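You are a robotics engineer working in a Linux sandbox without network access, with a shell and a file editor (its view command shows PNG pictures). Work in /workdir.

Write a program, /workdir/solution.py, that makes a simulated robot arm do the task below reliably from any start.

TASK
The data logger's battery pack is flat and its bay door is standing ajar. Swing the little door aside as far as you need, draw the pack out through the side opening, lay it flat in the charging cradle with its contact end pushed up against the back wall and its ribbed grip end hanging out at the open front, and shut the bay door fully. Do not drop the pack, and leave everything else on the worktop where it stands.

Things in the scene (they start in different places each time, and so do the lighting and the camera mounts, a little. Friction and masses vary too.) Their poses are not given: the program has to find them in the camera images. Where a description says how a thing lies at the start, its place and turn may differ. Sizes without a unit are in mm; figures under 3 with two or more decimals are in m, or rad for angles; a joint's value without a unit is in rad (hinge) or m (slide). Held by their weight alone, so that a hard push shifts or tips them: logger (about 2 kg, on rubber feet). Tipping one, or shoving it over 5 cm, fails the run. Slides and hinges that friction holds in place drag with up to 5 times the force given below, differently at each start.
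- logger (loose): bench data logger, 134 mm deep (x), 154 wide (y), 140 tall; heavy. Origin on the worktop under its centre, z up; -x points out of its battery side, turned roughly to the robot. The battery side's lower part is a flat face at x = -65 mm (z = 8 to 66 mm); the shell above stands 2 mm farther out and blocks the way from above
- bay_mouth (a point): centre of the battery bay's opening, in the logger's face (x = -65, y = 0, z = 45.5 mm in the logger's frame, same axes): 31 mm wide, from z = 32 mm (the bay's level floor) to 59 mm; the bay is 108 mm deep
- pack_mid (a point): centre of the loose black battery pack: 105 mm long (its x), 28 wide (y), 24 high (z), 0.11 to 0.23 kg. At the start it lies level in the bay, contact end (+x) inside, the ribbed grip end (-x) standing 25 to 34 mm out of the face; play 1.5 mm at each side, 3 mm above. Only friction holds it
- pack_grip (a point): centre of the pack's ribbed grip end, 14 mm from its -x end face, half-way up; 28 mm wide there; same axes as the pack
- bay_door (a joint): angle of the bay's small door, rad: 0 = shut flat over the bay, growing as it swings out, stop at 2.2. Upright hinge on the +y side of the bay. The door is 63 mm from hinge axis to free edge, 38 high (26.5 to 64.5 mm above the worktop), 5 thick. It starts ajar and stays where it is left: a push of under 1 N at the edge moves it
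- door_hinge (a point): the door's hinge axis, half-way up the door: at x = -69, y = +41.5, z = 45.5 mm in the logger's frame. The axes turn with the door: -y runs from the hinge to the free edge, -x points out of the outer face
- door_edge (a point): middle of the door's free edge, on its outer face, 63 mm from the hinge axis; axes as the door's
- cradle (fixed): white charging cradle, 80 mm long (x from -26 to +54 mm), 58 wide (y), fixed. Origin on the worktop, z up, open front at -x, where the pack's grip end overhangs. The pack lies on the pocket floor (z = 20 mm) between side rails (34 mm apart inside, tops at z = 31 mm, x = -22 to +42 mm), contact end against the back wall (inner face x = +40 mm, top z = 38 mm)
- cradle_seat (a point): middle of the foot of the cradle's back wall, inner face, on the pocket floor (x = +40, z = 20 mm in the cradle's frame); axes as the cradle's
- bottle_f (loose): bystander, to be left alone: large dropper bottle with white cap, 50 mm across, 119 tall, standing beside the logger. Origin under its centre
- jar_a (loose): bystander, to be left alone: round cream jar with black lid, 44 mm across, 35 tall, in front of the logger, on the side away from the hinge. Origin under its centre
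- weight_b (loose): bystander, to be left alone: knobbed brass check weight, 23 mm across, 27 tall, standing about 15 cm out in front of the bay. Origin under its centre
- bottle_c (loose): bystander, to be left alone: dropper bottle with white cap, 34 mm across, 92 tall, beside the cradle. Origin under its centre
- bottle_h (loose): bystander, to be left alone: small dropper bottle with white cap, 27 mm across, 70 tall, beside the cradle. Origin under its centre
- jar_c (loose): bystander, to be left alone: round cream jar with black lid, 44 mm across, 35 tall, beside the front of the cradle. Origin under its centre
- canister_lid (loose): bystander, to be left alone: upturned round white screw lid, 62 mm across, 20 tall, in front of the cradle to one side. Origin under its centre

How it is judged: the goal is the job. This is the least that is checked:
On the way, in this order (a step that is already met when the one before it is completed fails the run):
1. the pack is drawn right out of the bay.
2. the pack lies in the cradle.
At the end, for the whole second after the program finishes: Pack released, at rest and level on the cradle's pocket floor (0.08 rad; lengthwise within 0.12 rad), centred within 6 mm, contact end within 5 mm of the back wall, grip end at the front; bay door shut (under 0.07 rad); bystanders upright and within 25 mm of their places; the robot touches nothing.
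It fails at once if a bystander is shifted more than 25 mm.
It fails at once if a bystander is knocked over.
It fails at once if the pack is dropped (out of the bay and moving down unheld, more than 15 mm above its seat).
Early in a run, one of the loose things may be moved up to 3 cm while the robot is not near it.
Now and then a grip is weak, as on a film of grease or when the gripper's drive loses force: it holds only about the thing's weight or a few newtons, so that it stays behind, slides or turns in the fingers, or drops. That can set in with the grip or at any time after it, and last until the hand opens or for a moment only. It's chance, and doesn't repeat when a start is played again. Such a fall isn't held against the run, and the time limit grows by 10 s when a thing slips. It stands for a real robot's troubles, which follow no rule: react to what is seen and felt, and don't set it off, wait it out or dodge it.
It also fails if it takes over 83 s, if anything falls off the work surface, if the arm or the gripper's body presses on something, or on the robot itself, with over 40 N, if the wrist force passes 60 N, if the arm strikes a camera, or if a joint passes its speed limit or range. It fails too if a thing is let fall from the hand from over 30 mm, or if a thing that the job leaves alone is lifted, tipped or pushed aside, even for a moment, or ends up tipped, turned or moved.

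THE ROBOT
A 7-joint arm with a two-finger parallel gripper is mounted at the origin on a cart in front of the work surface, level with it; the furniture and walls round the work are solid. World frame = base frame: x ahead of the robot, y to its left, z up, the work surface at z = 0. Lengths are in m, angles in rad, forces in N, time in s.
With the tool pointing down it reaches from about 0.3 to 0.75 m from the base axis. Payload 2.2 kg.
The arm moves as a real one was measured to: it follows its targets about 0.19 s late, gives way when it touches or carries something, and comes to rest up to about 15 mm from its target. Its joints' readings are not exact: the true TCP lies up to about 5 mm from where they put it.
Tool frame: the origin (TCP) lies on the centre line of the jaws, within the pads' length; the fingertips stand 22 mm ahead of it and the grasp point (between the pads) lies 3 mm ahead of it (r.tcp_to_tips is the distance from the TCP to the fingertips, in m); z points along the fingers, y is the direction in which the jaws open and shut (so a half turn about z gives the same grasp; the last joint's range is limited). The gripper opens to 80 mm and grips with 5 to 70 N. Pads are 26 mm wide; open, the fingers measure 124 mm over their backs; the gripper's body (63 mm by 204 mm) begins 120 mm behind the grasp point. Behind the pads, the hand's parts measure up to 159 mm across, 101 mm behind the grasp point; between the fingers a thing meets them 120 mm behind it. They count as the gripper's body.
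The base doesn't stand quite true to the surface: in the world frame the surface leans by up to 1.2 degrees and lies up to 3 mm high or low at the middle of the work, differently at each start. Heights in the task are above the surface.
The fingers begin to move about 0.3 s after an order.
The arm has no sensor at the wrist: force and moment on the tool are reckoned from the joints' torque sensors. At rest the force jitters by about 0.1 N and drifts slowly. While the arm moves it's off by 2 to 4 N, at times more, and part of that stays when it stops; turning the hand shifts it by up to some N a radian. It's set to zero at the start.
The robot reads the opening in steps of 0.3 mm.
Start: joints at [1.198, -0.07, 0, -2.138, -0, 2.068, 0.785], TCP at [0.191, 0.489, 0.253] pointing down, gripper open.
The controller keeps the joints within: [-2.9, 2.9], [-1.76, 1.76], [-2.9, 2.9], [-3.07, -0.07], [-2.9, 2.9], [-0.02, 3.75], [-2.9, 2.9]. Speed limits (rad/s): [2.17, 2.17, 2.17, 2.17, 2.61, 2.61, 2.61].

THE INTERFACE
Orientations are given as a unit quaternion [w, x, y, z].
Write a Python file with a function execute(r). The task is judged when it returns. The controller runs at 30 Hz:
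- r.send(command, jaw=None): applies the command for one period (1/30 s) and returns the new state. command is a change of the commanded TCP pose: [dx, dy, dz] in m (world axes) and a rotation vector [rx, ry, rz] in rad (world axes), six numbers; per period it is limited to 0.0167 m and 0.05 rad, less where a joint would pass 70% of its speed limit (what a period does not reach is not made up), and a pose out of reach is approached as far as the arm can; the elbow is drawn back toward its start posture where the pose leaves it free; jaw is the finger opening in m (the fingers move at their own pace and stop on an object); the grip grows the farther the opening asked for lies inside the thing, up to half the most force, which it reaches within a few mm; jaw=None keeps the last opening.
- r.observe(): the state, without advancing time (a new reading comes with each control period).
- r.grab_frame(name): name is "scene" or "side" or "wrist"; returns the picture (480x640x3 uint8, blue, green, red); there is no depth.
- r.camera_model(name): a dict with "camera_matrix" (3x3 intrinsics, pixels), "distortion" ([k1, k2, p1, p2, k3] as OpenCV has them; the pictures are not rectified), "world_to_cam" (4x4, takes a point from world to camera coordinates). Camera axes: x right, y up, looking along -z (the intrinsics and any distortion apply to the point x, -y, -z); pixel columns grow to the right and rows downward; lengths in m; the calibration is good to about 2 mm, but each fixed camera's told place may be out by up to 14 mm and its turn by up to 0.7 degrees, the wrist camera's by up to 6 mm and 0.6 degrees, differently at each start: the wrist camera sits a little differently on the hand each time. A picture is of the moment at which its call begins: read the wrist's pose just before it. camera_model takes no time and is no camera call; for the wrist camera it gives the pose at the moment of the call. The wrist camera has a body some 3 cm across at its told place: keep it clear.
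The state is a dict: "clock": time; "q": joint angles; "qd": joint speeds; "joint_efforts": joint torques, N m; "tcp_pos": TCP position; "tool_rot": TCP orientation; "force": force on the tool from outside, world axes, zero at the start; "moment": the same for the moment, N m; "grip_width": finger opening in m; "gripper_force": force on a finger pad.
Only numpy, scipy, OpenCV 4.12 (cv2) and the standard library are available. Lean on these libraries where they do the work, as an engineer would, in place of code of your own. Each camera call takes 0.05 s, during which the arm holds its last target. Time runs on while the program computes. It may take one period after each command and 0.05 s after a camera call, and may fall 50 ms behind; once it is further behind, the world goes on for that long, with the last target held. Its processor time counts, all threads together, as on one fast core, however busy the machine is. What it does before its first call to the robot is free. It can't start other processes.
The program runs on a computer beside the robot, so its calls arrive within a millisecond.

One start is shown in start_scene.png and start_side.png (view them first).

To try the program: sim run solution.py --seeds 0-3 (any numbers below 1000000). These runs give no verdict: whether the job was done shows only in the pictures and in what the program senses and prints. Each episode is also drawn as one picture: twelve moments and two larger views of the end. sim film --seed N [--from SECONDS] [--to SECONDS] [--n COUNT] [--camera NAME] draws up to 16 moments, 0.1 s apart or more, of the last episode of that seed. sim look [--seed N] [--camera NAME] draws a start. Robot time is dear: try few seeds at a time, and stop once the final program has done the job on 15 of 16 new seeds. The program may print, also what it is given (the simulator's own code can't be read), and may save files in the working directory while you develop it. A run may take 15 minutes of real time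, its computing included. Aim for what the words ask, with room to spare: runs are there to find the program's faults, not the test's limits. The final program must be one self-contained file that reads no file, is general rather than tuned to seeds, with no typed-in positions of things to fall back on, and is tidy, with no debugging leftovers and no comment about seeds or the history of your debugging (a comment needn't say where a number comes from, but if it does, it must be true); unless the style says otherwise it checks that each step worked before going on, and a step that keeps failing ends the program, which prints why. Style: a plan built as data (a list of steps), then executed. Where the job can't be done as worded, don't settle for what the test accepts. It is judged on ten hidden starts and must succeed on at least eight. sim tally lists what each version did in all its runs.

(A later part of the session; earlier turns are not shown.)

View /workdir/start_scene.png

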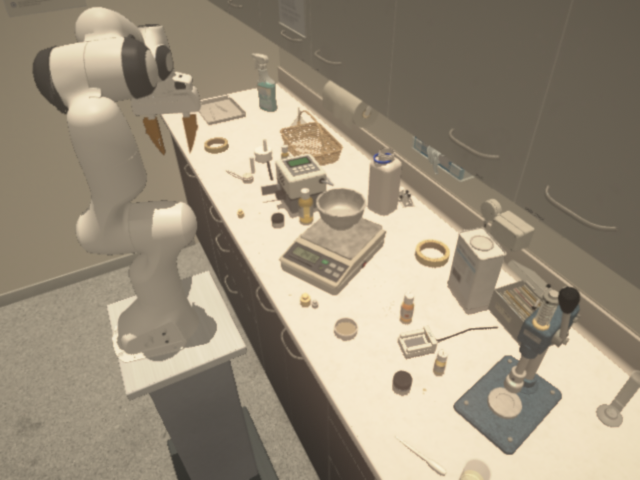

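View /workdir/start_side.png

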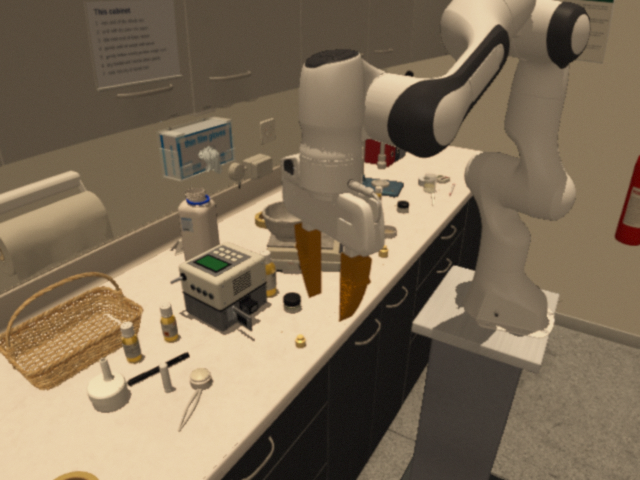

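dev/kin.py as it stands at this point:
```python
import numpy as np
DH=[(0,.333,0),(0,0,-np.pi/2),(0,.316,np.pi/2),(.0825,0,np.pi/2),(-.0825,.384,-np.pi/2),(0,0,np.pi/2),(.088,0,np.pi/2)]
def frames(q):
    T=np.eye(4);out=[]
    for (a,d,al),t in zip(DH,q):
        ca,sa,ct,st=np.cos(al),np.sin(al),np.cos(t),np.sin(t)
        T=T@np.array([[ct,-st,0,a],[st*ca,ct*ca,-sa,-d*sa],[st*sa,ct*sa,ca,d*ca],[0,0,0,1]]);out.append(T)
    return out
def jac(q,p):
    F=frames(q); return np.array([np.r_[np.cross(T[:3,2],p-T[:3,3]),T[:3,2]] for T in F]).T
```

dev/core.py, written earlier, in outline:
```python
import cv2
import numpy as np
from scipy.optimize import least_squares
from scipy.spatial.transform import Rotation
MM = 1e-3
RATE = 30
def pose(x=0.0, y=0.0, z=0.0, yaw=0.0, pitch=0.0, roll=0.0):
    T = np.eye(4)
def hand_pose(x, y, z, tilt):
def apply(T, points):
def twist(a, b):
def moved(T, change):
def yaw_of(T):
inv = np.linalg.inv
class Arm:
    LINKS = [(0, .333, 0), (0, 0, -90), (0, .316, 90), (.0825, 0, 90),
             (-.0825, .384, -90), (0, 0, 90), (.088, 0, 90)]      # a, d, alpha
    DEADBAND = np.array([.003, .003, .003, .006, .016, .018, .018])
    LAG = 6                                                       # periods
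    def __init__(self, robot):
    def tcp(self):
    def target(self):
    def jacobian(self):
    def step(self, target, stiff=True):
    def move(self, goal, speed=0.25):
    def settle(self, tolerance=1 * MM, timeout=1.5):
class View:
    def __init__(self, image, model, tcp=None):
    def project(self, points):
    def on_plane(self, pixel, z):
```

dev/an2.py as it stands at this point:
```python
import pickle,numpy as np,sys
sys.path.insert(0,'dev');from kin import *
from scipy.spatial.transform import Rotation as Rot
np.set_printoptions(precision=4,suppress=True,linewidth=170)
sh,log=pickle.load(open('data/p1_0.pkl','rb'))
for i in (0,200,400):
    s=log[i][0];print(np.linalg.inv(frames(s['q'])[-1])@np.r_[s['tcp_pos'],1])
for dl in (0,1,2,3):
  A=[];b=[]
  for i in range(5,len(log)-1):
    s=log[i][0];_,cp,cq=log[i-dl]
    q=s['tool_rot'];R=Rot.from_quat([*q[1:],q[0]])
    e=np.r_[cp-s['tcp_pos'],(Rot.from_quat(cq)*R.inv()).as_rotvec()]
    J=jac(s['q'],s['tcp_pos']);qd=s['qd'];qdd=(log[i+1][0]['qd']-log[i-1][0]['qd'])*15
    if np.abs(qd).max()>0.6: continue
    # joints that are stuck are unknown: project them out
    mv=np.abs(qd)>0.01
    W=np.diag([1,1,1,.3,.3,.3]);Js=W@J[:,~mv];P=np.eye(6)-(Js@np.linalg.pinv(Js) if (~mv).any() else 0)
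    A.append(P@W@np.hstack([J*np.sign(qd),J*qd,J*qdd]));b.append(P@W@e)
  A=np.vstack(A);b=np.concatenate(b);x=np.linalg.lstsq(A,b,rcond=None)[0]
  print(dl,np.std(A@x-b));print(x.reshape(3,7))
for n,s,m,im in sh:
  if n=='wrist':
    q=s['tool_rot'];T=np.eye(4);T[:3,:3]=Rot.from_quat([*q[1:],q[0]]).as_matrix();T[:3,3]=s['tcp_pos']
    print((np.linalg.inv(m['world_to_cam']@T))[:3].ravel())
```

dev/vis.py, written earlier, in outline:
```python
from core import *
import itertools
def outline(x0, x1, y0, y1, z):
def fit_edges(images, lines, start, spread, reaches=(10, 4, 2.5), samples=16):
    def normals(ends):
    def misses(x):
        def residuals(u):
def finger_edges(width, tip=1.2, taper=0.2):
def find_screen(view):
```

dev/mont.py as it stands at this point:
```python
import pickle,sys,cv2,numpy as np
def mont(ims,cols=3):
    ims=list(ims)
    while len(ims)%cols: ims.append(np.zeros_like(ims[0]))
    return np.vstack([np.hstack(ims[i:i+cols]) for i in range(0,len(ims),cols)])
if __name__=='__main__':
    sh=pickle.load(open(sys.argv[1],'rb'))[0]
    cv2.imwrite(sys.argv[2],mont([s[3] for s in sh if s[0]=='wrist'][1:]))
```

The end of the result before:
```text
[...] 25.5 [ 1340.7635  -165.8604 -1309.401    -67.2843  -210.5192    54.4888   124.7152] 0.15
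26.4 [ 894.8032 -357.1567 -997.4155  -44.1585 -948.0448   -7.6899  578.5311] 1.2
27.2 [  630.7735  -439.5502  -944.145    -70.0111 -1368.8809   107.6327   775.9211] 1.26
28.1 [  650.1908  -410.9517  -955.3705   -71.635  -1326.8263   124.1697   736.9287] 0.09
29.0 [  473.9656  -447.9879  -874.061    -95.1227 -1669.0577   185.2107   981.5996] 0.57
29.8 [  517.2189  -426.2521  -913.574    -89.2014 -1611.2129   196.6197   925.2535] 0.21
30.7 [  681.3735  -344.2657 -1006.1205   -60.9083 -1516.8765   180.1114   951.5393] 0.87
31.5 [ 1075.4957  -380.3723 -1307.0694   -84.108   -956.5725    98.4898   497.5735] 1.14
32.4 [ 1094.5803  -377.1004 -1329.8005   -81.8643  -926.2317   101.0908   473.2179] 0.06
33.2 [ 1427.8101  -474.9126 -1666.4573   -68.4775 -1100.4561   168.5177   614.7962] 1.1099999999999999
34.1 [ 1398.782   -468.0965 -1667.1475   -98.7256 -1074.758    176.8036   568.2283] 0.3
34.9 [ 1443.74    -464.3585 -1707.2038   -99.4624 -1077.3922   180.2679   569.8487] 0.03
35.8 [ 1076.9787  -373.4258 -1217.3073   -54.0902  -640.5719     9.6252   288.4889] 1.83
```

```bash
cd /workdir; cat > dev/an2.py <<'E'
import pickle,numpy as np,sys
sys.path.insert(0,'dev');from kin import *;from core import *
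np.set_printoptions(precision=4,suppress=True,linewidth=170)
sh,log=pickle.load(open(sys.argv[1],'rb'))[:2]
NB=len(log)//60+2
for dl in (2,):
  A=[];b=[]
  for i in range(5,len(log)-1):
    s=log[i][0];T=np.eye(4);T[:3,:3]=Rotation.from_quat(s['tool_rot'],scalar_first=True).as_matrix();T[:3,3]=s['tcp_pos']
    e=twist(T,log[i-dl][2]);qd=s['qd'];J=jac(s['q']+.06*qd,s['tcp_pos']);qdd=(log[i+1][0]['qd']-log[i-1][0]['qd'])*15
    if np.abs(qd).max()>0.7: continue
    mv=np.abs(qd)>0.015
    W=np.diag([1,1,1,.3,.3,.3]);Js=W@J[:,~mv];P=np.eye(6)-(Js@np.linalg.pinv(Js) if (~mv).any() else 0)
    B=np.zeros(NB);k,f=divmod(i,60);B[k]=1-f/60;B[k+1]=f/60
    A.append(P@W@np.hstack([J*np.sign(qd),J*qd,J*qdd,np.kron(B,np.eye(6))]));b.append(P@W@e)
  Dm=np.hstack([np.zeros((6*(NB-1),21)),np.kron(np.diff(np.eye(NB),axis=0),np.eye(6))*.3])
  A=np.vstack(A+[Dm]);b=np.concatenate(b+[np.zeros(len(Dm))]);x=np.linalg.lstsq(A,b,rcond=None)[0]
  print(dl,np.std(A@x-b));print(x[:21].reshape(3,7));print((x[21:].reshape(-1,6)*1000).round(1))
E
python3 dev/an2.py data/p2_0.pkl
```

```text
2 0.0013219361400336055
[[ 0.0041  0.0082  0.0036  0.0049  0.0134  0.0151  0.0168]
 [ 0.1058  0.1546  0.0877  0.1351  0.1106  0.1087  0.1171]
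 [ 0.0078  0.0119  0.0081  0.0086 -0.0004  0.002   0.0006]]
[[ -13.3   -9.9   -9.3   -6.8    7.3   -7.3]
 [   3.7    7.2    6.6   13.7  -12.    -5.6]
 [  -5.7   -1.2    4.1    6.6   -8.2    3.6]
 [  -6.6   -4.    -5.    -4.2    1.5   -3.7]
 [   5.4    8.     5.    -5.1   -1.3   -6.5]
 [  -7.5   -5.8    0.3   -0.8  -23.3    4.6]
 [  -1.7    0.3   -0.7   -3.8  -18.8   22.1]
 [  -8.2   -1.1   -1.6    6.8  -24.2   34.2]
 [  -5.1   -2.8   -4.4   15.7  -27.1   28.8]
 [   2.8   -0.9    3.    10.8  -24.2   36.1]
 [   3.3   -0.2    0.    18.8  -15.3   32.2]
 [  -4.3   -2.1    4.    21.8  -22.3   25.9]
 [  -7.8    1.    -3.5   -0.4  -26.3   30.7]
 [ -11.8   -1.3   -5.5   -8.3  -67.3   79.2]
 [ -14.9   -0.2   -8.1  -24.9 -101.1  105.2]
 [  -8.5   -5.9   -6.1  -20.7  -86.7  100.8]
 [  -9.4   -9.5   -3.4   -2.6  -91.1  104.7]
 [ -10.4   -2.9  -11.9    3.7  -83.8  104.2]
 [ -12.8   -3.1  -11.2   18.6  -71.4  106.6]]
```

```bash
cd /workdir; cat > dev/cal.py <<'E'
import pickle,sys,time
sys.path.insert(0,'dev');from vis import *;from mont import mont
np.set_printoptions(precision=3,suppress=True,linewidth=170)
def tcp(s):
    T=np.eye(4);T[:3,:3]=Rotation.from_quat(s['tool_rot'],scalar_first=True).as_matrix();T[:3,3]=s['tcp_pos'];return T
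def load(f): 
    out=[]
    for n,s,m,im in pickle.load(open(f,'rb'))[0]:
        if n not in('scene','side'): v=View(im,m,tcp(s));v.w=s['grip_width'];v.tag=n;out.append(v)
    return out
def draw(v,ends,k=2,col=(0,0,255),im=None):
    if im is None: im=cv2.resize(v.image,None,fx=k,fy=k,interpolation=cv2.INTER_CUBIC)
    for a,b in ends: cv2.line(im,tuple((((a+.5)*k-.5)*16).astype(int)),tuple((((b+.5)*k-.5)*16).astype(int)),col,1,cv2.LINE_AA,4)
    return im
def fe(w,x):
    half=w/2/MM
    left = np.array([[-13, -half, -10], [-13, -half, 22], [13, -half, 22],[13, -half-x[0], 22], [13, -half-x[0]-20*x[1], 2]]) * MM
    e = left[[[1,0], [2,1], [4,3]]]
    return np.concatenate([e, e[:, ::-1] * [1, -1, 1]])
if __name__=='__main__':
  o=[]
  for f,idx in (('data/p1_0.pkl',(4,5,6)),('data/p1_1.pkl',(1,2,3)),('data/p2_0.pkl',(1,2,4,5,12))):
    vs=load(f)
    for i in idx:
        v=vs[i]
        L=lambda x:[v.project(apply(v.tcp@pose(*x[:6]),fe(.0805,x[6:])))]
        t=time.time();x,sup=fit_edges([v.image[...,0].astype(np.float32)],L,[0]*6+[1.2,.3],np.array([.004]*3+[.006]*3+[1,.2]),(25,10,4,2.5));print(v.w,x*([1000]*6+[1,1]),sup,time.time()-t)
    o.append(draw(v,L(x)[0])[400:,200:1100])
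  cv2.imwrite('pics/a.png',mont(o,2))
E
python3 dev/cal.py
```

View /workdir/pics/a.png

```text
0.08050399999999999 [  4.346   1.641 -11.002   4.904   0.514  -3.714   1.279   0.296] [[0.375 0.25  0.    0.312 0.25  0.125]] 0.02733302116394043
0.08050399999999999 [-0.379  5.322  0.73  -1.201 -0.869  1.703 -0.858 -0.309] [[0.188 0.188 0.    0.188 0.188 0.438]] 0.019130706787109375
0.08050399999999999 [  3.645   2.173 -10.493  -7.671   1.016  -5.373   1.272  -0.374] [[0.125 0.188 0.25  0.312 0.438 0.25 ]] 0.016179323196411133
0.08050399999999999 [-5.526 -7.071 -2.551 -2.011 -1.304 -1.811 -0.571  0.247] [[0.25  0.438 0.688 0.    0.    0.062]] 0.019484996795654297
0.08050399999999999 [-6.645 -6.913  0.776  2.006 -0.342 -0.349  0.847  0.14 ] [[0.125 0.5   0.25  0.    0.    0.125]] 0.01549386978149414
0.08050399999999999 [-7.476 -4.455 -8.014 -2.796 -0.211  1.631  1.802  0.472] [[0.188 0.312 0.25  0.    0.    0.   ]] 0.01746845245361328
0.08050399999999999 [-3.016 -0.47  -5.023 -2.726  0.259  2.47   1.329  0.104] [[0.    0.062 0.312 0.125 0.062 0.375]] 0.01695108413696289
0.08050399999999999 [-3.161 -0.583 -4.942 -1.678  0.09   2.722  1.076  0.127] [[0.    0.062 0.625 0.    0.    0.25 ]] 0.01347804069519043
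0.08050399999999999 [ -2.38    0.509 -10.956   4.684  -1.013  -2.827   1.131   0.586] [[0.    0.25  0.5   0.    0.125 0.312]] 0.014907598495483398
0.08050399999999999 [  5.708   1.115 -11.397  -7.401   0.039   7.785   0.395  -0.344] [[0.25  0.125 0.438 0.125 0.25  0.375]] 0.017397403717041016
0.08050399999999999 [ 4.205  0.759  3.847  0.88   0.041 -0.47   1.2    0.3  ] [[0.125 0.125 0.    0.125 0.125 0.   ]] 0.016561031341552734
```

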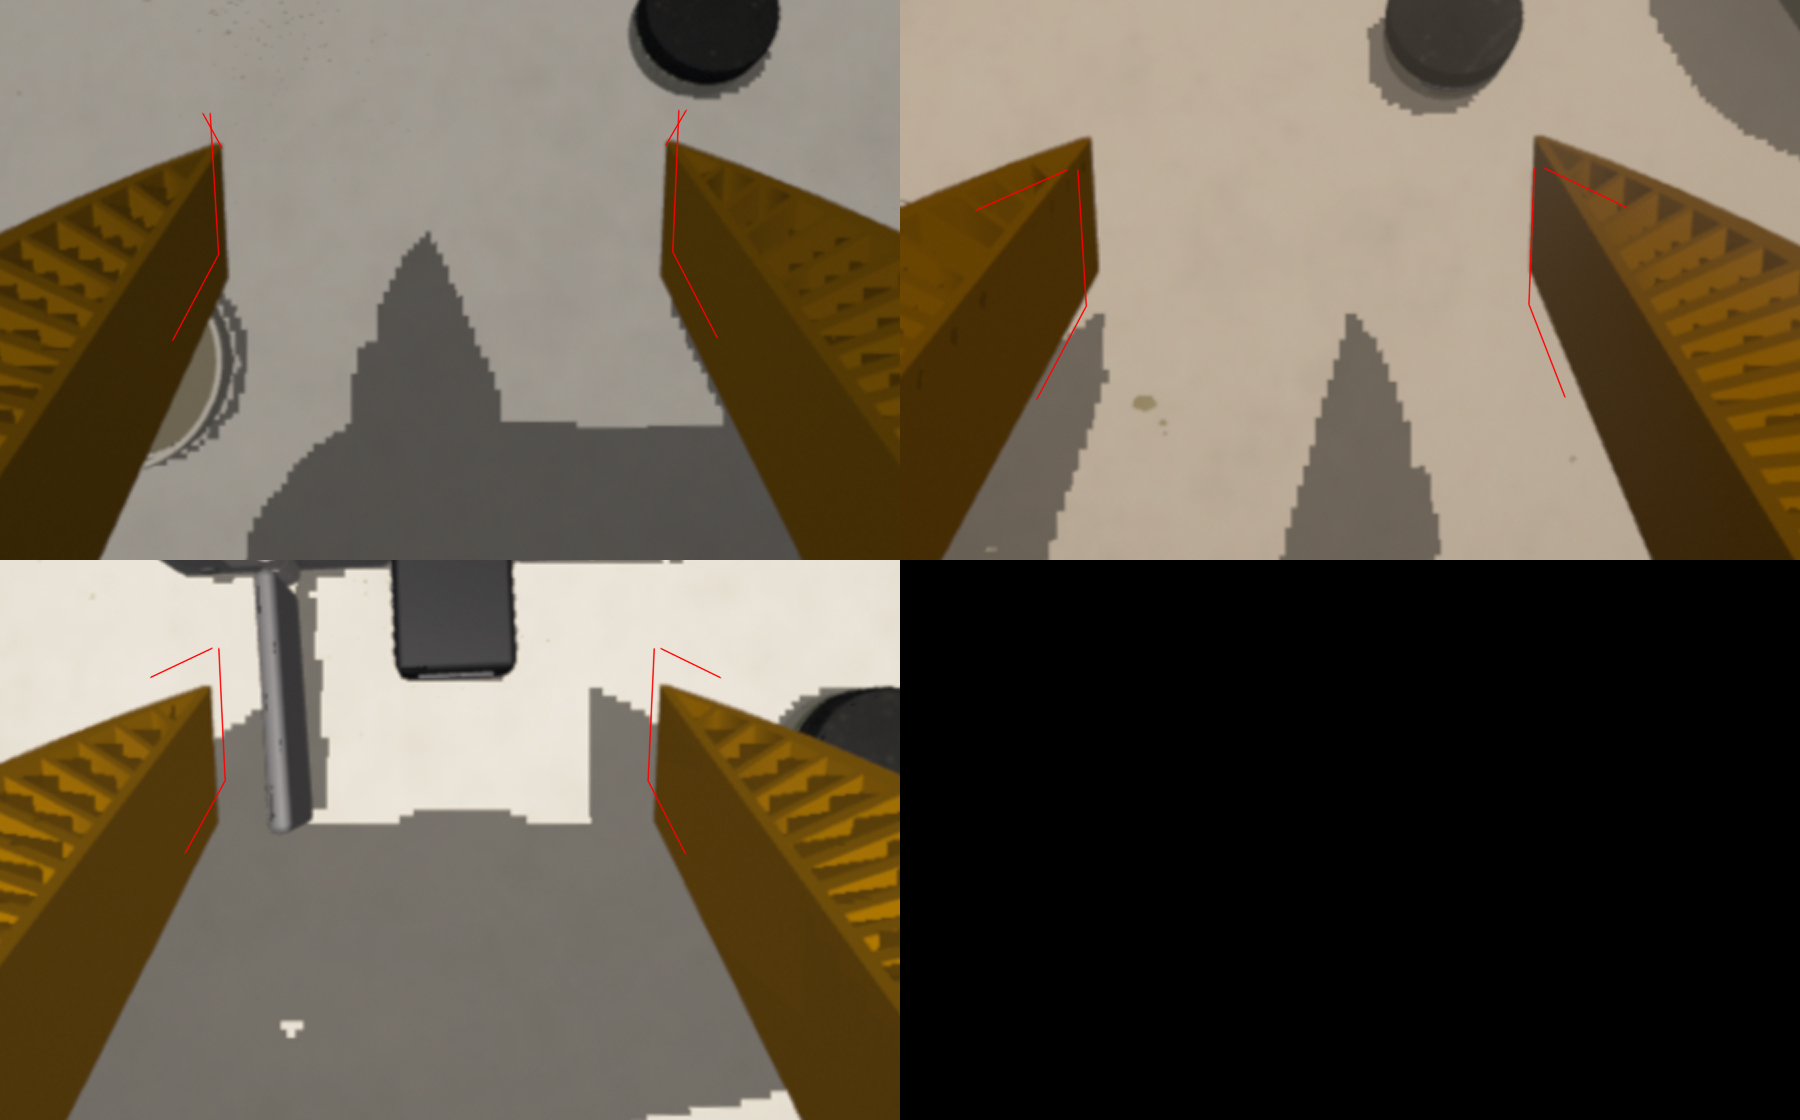

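```bash
cd /workdir; sed -i 's/e = left\[\[\[1,0\], \[2,1\], \[4,3\]\]\]/e = left[[[0,1],[1,2],[3,4]]]/' dev/cal.py; python3 dev/cal.py
```

View /workdir/pics/a.png

```text
0.08050399999999999 [-4.417  2.396 -2.491 -2.371 -0.197  7.536  1.92   0.561] [[1. 1. 1. 1. 1. 1.]] 0.015970945358276367
0.08050399999999999 [-4.396  2.378 -2.447 -2.418 -1.462  7.237  1.707  0.574] [[1. 1. 1. 1. 1. 1.]] 0.012693405151367188
0.08050399999999999 [-4.547  2.251 -2.509 -5.437  0.215  3.116  2.096  0.574] [[1. 1. 1. 1. 1. 1.]] 0.012031316757202148
0.08050399999999999 [-3.589 -3.515 -1.309 -4.509  0.376 -0.793  1.483  0.587] [[1. 1. 1. 1. 1. 1.]] 0.013041019439697266
0.08050399999999999 [-3.597 -3.51  -1.302 -4.362  1.385 -0.401  1.423  0.589] [[1. 1. 1. 1. 1. 1.]] 0.012050390243530273
0.08050399999999999 [-3.555 -3.539 -1.361 -5.129  0.237 -0.998  1.398  0.6  ] [[1. 1. 1. 1. 1. 1.]] 0.01127934455871582
0.08050399999999999 [-0.82   0.687 -3.401 -2.643 -3.654  1.833  1.729  0.549] [[1. 1. 1. 1. 1. 1.]] 0.012047052383422852
0.08050399999999999 [-0.819  0.711 -3.328 -1.716 -4.397  1.657  1.621  0.56 ] [[1. 1. 1. 1. 1. 1.]] 0.01064610481262207
0.08050399999999999 [-0.827  0.752 -3.425 -1.175 -2.772  2.827  1.541  0.569] [[1. 1. 1. 1. 1. 1.]] 0.011037588119506836
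0.08050399999999999 [-0.859  0.744 -3.341 -0.881 -2.461  2.654  1.533  0.575] [[1. 1. 1. 1. 1. 1.]] 0.010927677154541016
0.08050399999999999 [-0.857  0.754 -3.36  -1.042 -2.691  2.896  1.606  0.567] [[1. 1. 1. 1. 1. 1.]] 0.010509014129638672
```

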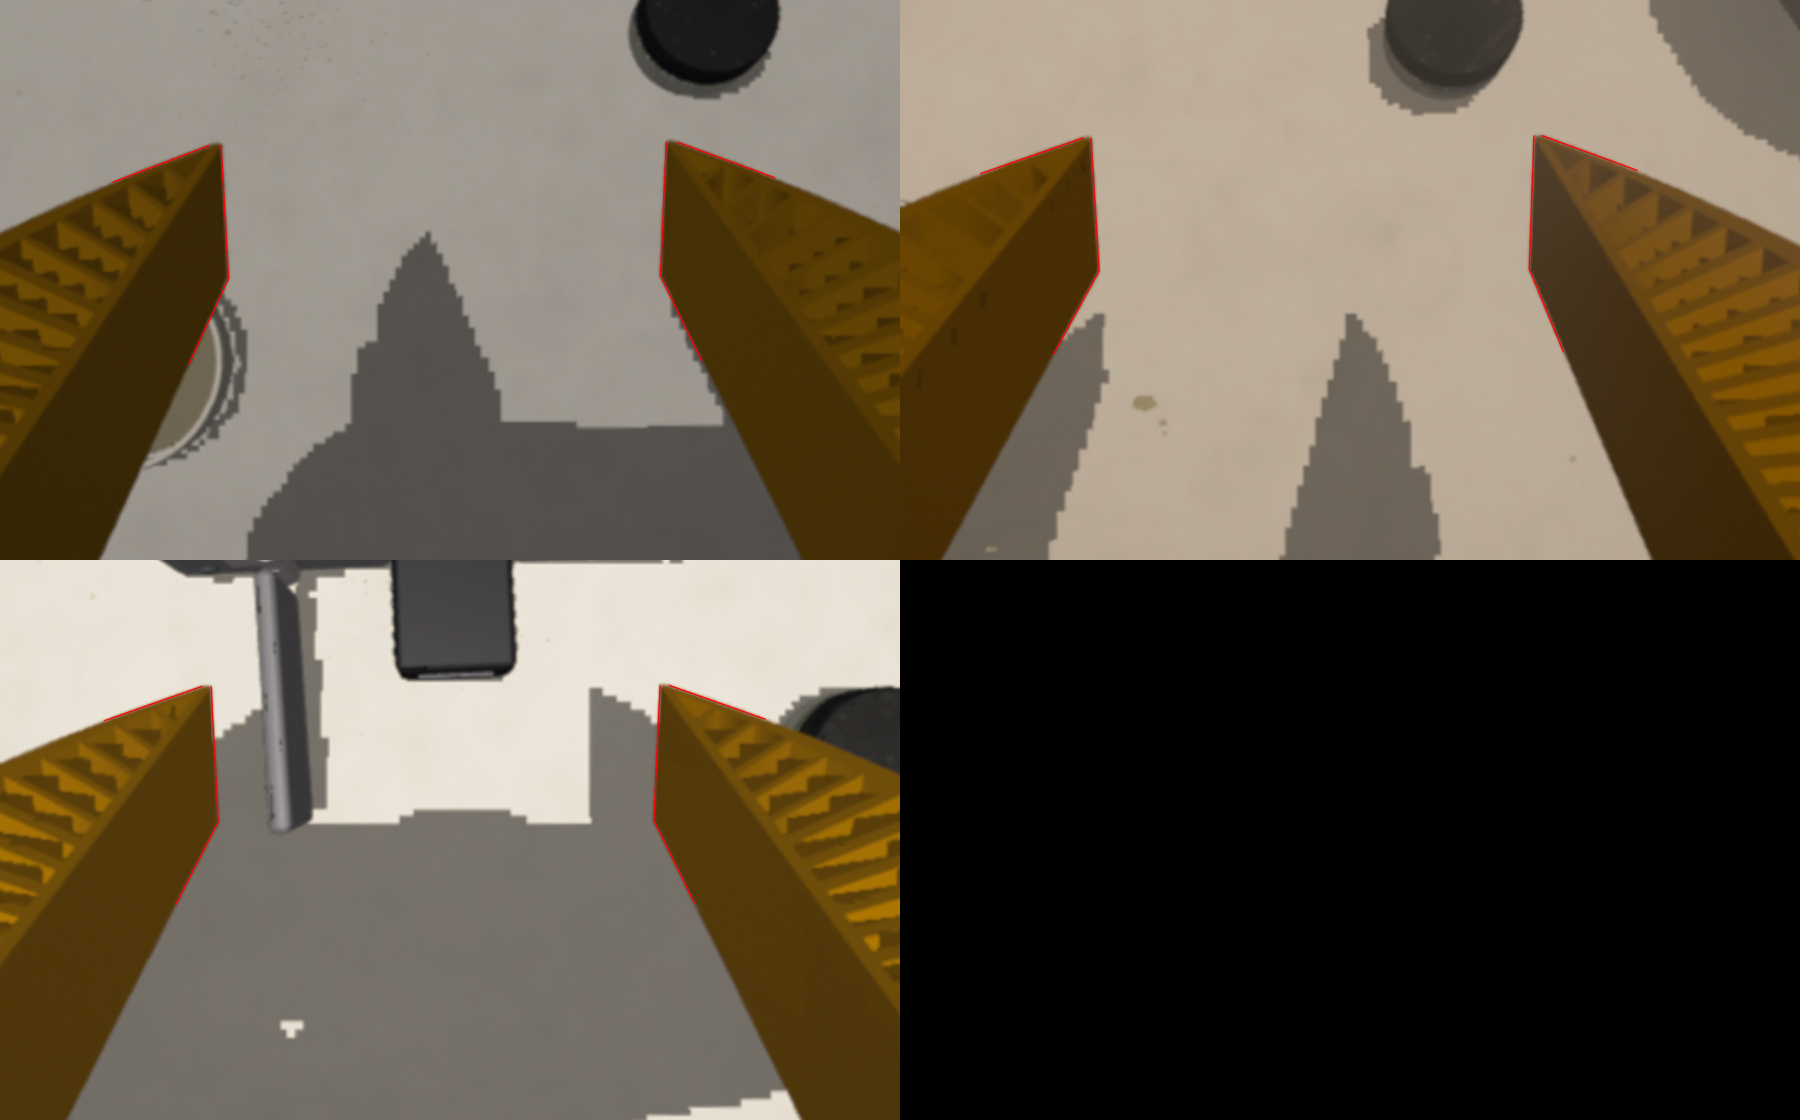

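```bash
cd /workdir; cat > dev/cal2.py <<'E'
import sys
sys.path.insert(0,'dev');from cal import *
def fingers(v,w=.0805):
    x,sup=fit_edges([v.image[...,0].astype(np.float32)],lambda x:[v.project(apply(v.tcp@pose(*x),fe(w,[1.6,.57])))],[0]*6,np.array([.004]*3+[.006]*3),(25,10,4,2.5));return x,sup
def fix(vs,x):
    for v in vs: v.to_camera=v.to_camera@v.tcp@pose(*x)@inv(v.tcp)
def model(p):
    sx,sy,cx,cy,sz,px0,px1,py=p[:8]
    return np.concatenate([outline(cx-sx,cx+sx,cy-sy,cy+sy,sz)[:,::-1],outline(px0,px1,-py,py,140)])
if __name__=='__main__':
  vs=load('data/p2_0.pkl');al=[]
  m=pickle.load(open('data/p2_0.pkl','rb'))[0][1]
  for s in range(20):
    v=View(cv2.imread(f'looks/wrist_{s}.png'),m[2],tcp(m[1]));x,sup=fingers(v);al.append(x);print(s,x*1000,sup.min())
  print(np.mean(al,0)*1000,np.std(al,0)*1000)
  x,_=fingers(vs[4]);fix(vs,x)
  L=[v for v in vs if v.tag=='L'];T0=find_screen(L[0]);p0=[35,19,0,28,140.5,-49,49,58]
  for v in L[:6]:
    x,sup=fit_edges([v.gray],lambda x:[v.project(apply(T0@pose(*x),model(p0)))],[0]*4,np.array([.005]*3+[.02]),(12,6,2.5));print(x*1000,sup)
  def lines(x):return [v.project(apply(v.tcp@pose(*x[14:])@inv(v.tcp)@T0@pose(*x[:6]),model(x[6:14]))) for v in L[:6]]
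  for he in (1e-6,1):
    x,sup=fit_edges([v.gray for v in L[:6]],lines,[0]*6+p0+[0]*6,np.array([.005]*3+[.02]*3+[2,2,3,3,1,3,.01,2]+[.003*he]*3+[.01*he]*3),(12,6,4,2.5));print(x[:6]*1000,x[6:14],x[14:]*1000,sup.mean(1))
  T=T0@pose(*x[:6]);o=[]
  for v in (L[0],L[4],L[6],vs[-1]):
    E=np.concatenate([model(x[6:14]),outline(-95,-65,-14,14,56),np.array([[[-67,-77,66],[-67,77,66]],[[-65,-77,8],[-65,77,8]],[[-69,41.5,26.5],[-69,41.5,64.5]],[[-69,41.5,64.5],[-132,41.5,64.5]]])*MM])
    o.append(draw(v,v.project(apply(v.tcp@pose(*x[14:])@inv(v.tcp)@T,E)))[:760,200:1100])
  cv2.imwrite('pics/a.png',mont(o,2))
E
python3 dev/cal2.py
```

View /workdir/pics/a.png

```text
0 [-4.285  2.377 -2.265 -4.046 -1.716  6.559] 0.875
1 [-3.497 -3.575 -1.313 -7.013  0.274 -1.958] 0.9375
2 [-5.325  1.647  0.345  3.251  0.948 -5.466] 0.9375
3 [-0.869  0.682 -3.311 -2.554 -0.243  0.493] 0.9375
4 [ 0.217  0.655  4.006 -7.623  3.69  -0.133] 0.875
5 [ 3.333  2.196  1.518  4.117  0.752 -0.962] 0.875
6 [-1.448  2.387 -5.184 -5.145 -3.054  0.664] 0.875
7 [-1.42  -0.906 -2.272 -6.622 -2.906 -2.078] 0.9375
8 [-2.563 -1.303 -1.954  4.084 -0.835 -7.104] 0.9375
9 [-0.843  3.181 -2.002 -0.618  5.842 -0.998] 0.875
10 [-4.335 -3.265  2.418 -4.594  0.104  3.046] 0.9375
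11 [-5.623  2.647  1.406  1.188 -2.14  -7.982] 0.9375
12 [ 0.706  0.028 -4.627 -0.113  1.83   0.462] 1.0
13 [-1.018  3.838 -3.082  0.763 -0.422 -5.258] 0.875
14 [-3.579  1.941 -1.414 -1.294  1.786  1.795] 0.9375
15 [-0.594 -4.905 -4.337 -0.971 -5.608  2.364] 0.9375
16 [-4.376 -0.209 -3.542  3.11  -2.833 -1.827] 0.8125
17 [ 2.371 -0.262 -4.733  3.963  1.307 -7.431] 1.0
18 [-4.603  1.56  -4.715  3.834  0.828 -2.287] 0.9375
19 [-2.211 -2.453 -0.501  5.146  7.336 -2.196] 0.9375
[-1.998  0.313 -1.778 -0.557  0.247 -1.515] [2.433 2.367 2.549 4.069 2.971 3.65 ]
screen 0.31869956851005554 69.40408325195312 36.89104461669922 0.06442683939011462
[ 1.076  0.828 -5.522 -2.872] [[0.938 1.    0.    1.    0.    0.562 0.    0.   ]]
[ -2.443   0.361  -5.552 -17.937] [[0.875 0.812 0.375 1.    0.    0.062 0.    0.938]]
[-1.894 -0.042 -0.8   -9.689] [[1.  0.  0.  0.5 0.  1.  0.  1. ]]
[ 0.322  0.606  0.592 -7.29 ] [[1.    0.    0.    0.688 0.    1.    0.    0.938]]
[-0.387  0.586 -2.099  2.353] [[0. 1. 1. 1. 0. 1. 0. 0.]]
[-1.415  1.879 -3.439 -4.229] [[1. 1. 0. 1. 0. 1. 0. 0.]]
[  2.355   0.407  -2.603  -5.772 -22.183  -8.29 ] [ 34.401  18.306  -0.665  26.297 142.159 -50.399  49.     60.938] [-0. -0. -0. -0. -0.  0.] [0.422 0.828 0.125 0.367 0.492 0.094]
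[  4.951   0.95   -6.208 -43.139 -45.398   4.497] [ 32.84   17.446   1.647  25.026 142.151 -45.884  49.     57.971] [  1.634  -0.114 -15.731 -34.122 -14.011  -3.162] [0.578 0.859 0.867 0.859 0.844 0.812]
```

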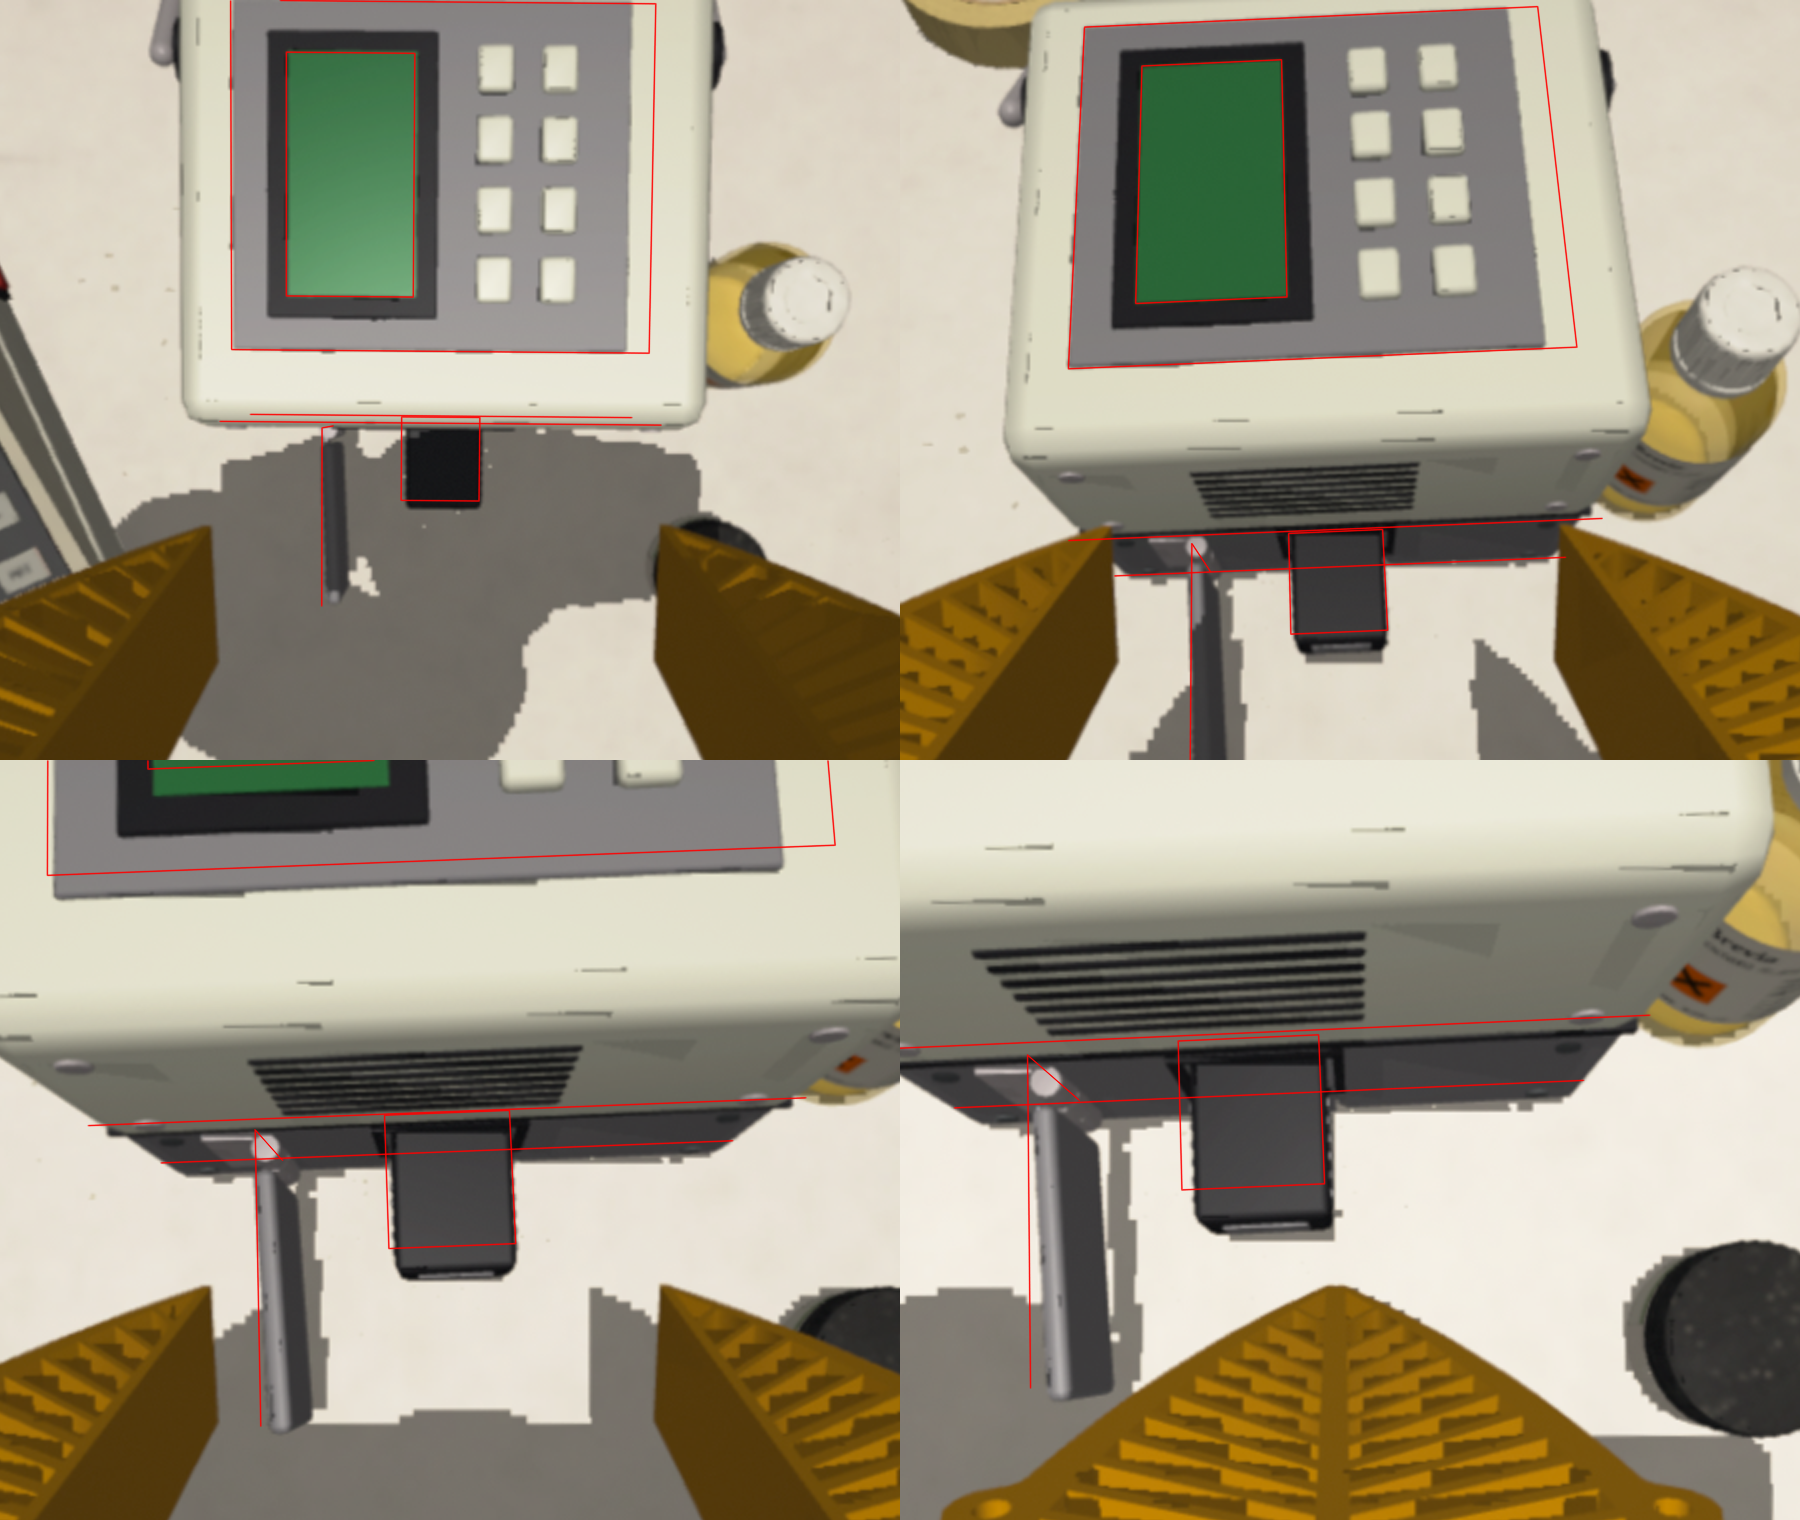

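```bash
cd /workdir; cat > dev/cal3.py <<'E'
import sys
sys.path.insert(0,'dev');from cal2 import *
def model(p):
    sx,sy,cy,sz,bx,by,bz,px0,px1,py0,py1=p[:11]
    return np.concatenate([outline(-sx,sx,cy-sy,cy+sy,sz)[:,::-1],outline(-bx,bx,cy-by,cy+by,bz),outline(px0,px1,py0,py1,140.5)])
if __name__=='__main__':
  vs=load('data/p2_0.pkl')
  x,_=fingers(vs[4]);fix(vs,x)
  L=[v for v in vs if v.tag=='L'];T0=find_screen(L[0]);p0=[34.5,18.3,28,142,39.5,23.5,142,-49,49,-53,62]
  xs=[]
  for v in L[:7]:
    x,sup=fit_edges([v.gray],lambda x:[v.project(apply(T0@pose(*x),model(p0)))],[0]*6,np.array([.005]*3+[.02]*3),(14,6,2.5));print(x*1000,sup.mean());xs.append(x)
  def lines(x):return [v.project(apply(T0@pose(*x[11+6*i:17+6*i]),model(x))) for i,v in enumerate(L[:7])]
  x,sup=fit_edges([v.gray for v in L[:7]],lines,np.r_[p0,np.ravel(xs)],np.array([.001,1,.001,2,1,1,2,2,2,2,2]+([.003]*3+[.02]*3)*7),(8,4,2.5,2.5));print(x[:11]);print(x[11:].reshape(-1,6)*1000,sup.mean(1))
  o=[]
  for i in (0,4,5,6):
    v=L[i];T=T0@pose(*x[11+6*i:17+6*i])
    E=np.concatenate([model(x),outline(-95,-65,-14,14,56),np.array([[[-67,-77,66],[-67,77,66]],[[-65,-77,8],[-65,77,8]],[[-69,41.5,26.5],[-69,41.5,64.5]],[[-69,41.5,64.5],[-132,41.5,64.5]]])*MM])
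    o.append(draw(v,v.project(apply(T,E)))[:760,200:1100])
  cv2.imwrite('pics/a.png',mont(o,2))
E
python3 dev/cal3.py
```

View /workdir/pics/a.png

```text
screen 0.31869956851005554 69.40408325195312 36.89104461669922 0.06442683939011462
[  0.362   2.049   0.653  -7.362 -12.486  15.686] 0.65625
[  1.728  -2.131  -0.181  -7.03  -18.162 -11.16 ] 0.6510416666666666
[  0.969  -3.129  -0.794  -9.737 -21.782 -14.178] 0.71875
[ 1.451 -1.142  0.729 -8.091 -8.847 -5.724] 0.7552083333333334
[  0.463  -0.971  -0.248 -10.912 -29.191 -13.89 ] 0.7135416666666666
[ -1.632  -1.845  -1.709 -14.52  -23.683 -18.673] 0.734375
[ -4.359   0.531   9.127  -0.119 -19.823   2.267] 0.16145833333333334
[ 34.5    18.302  28.    142.747  40.61   24.342 141.578 -49.797  49.75  -51.092  62.58 ]
[[  0.86    0.84   -3.689  -8.514  -7.509   5.132]
 [  2.16   -1.461  -3.58   -8.197 -25.993  -8.172]
 [  2.401  -1.995  -4.79   -9.921 -33.315  -9.064]
 [  4.514  -1.377  -3.27   -7.457 -32.359  -9.067]
 [  2.246  -0.56   -3.825 -10.797 -22.985 -12.756]
 [  0.903  -1.304  -5.157 -14.651 -19.65  -16.81 ]
 [  0.061   0.184  -2.223 -11.501  -8.046 -18.048]] [0.932 0.979 0.995 0.995 0.995 0.995 0.266]
```

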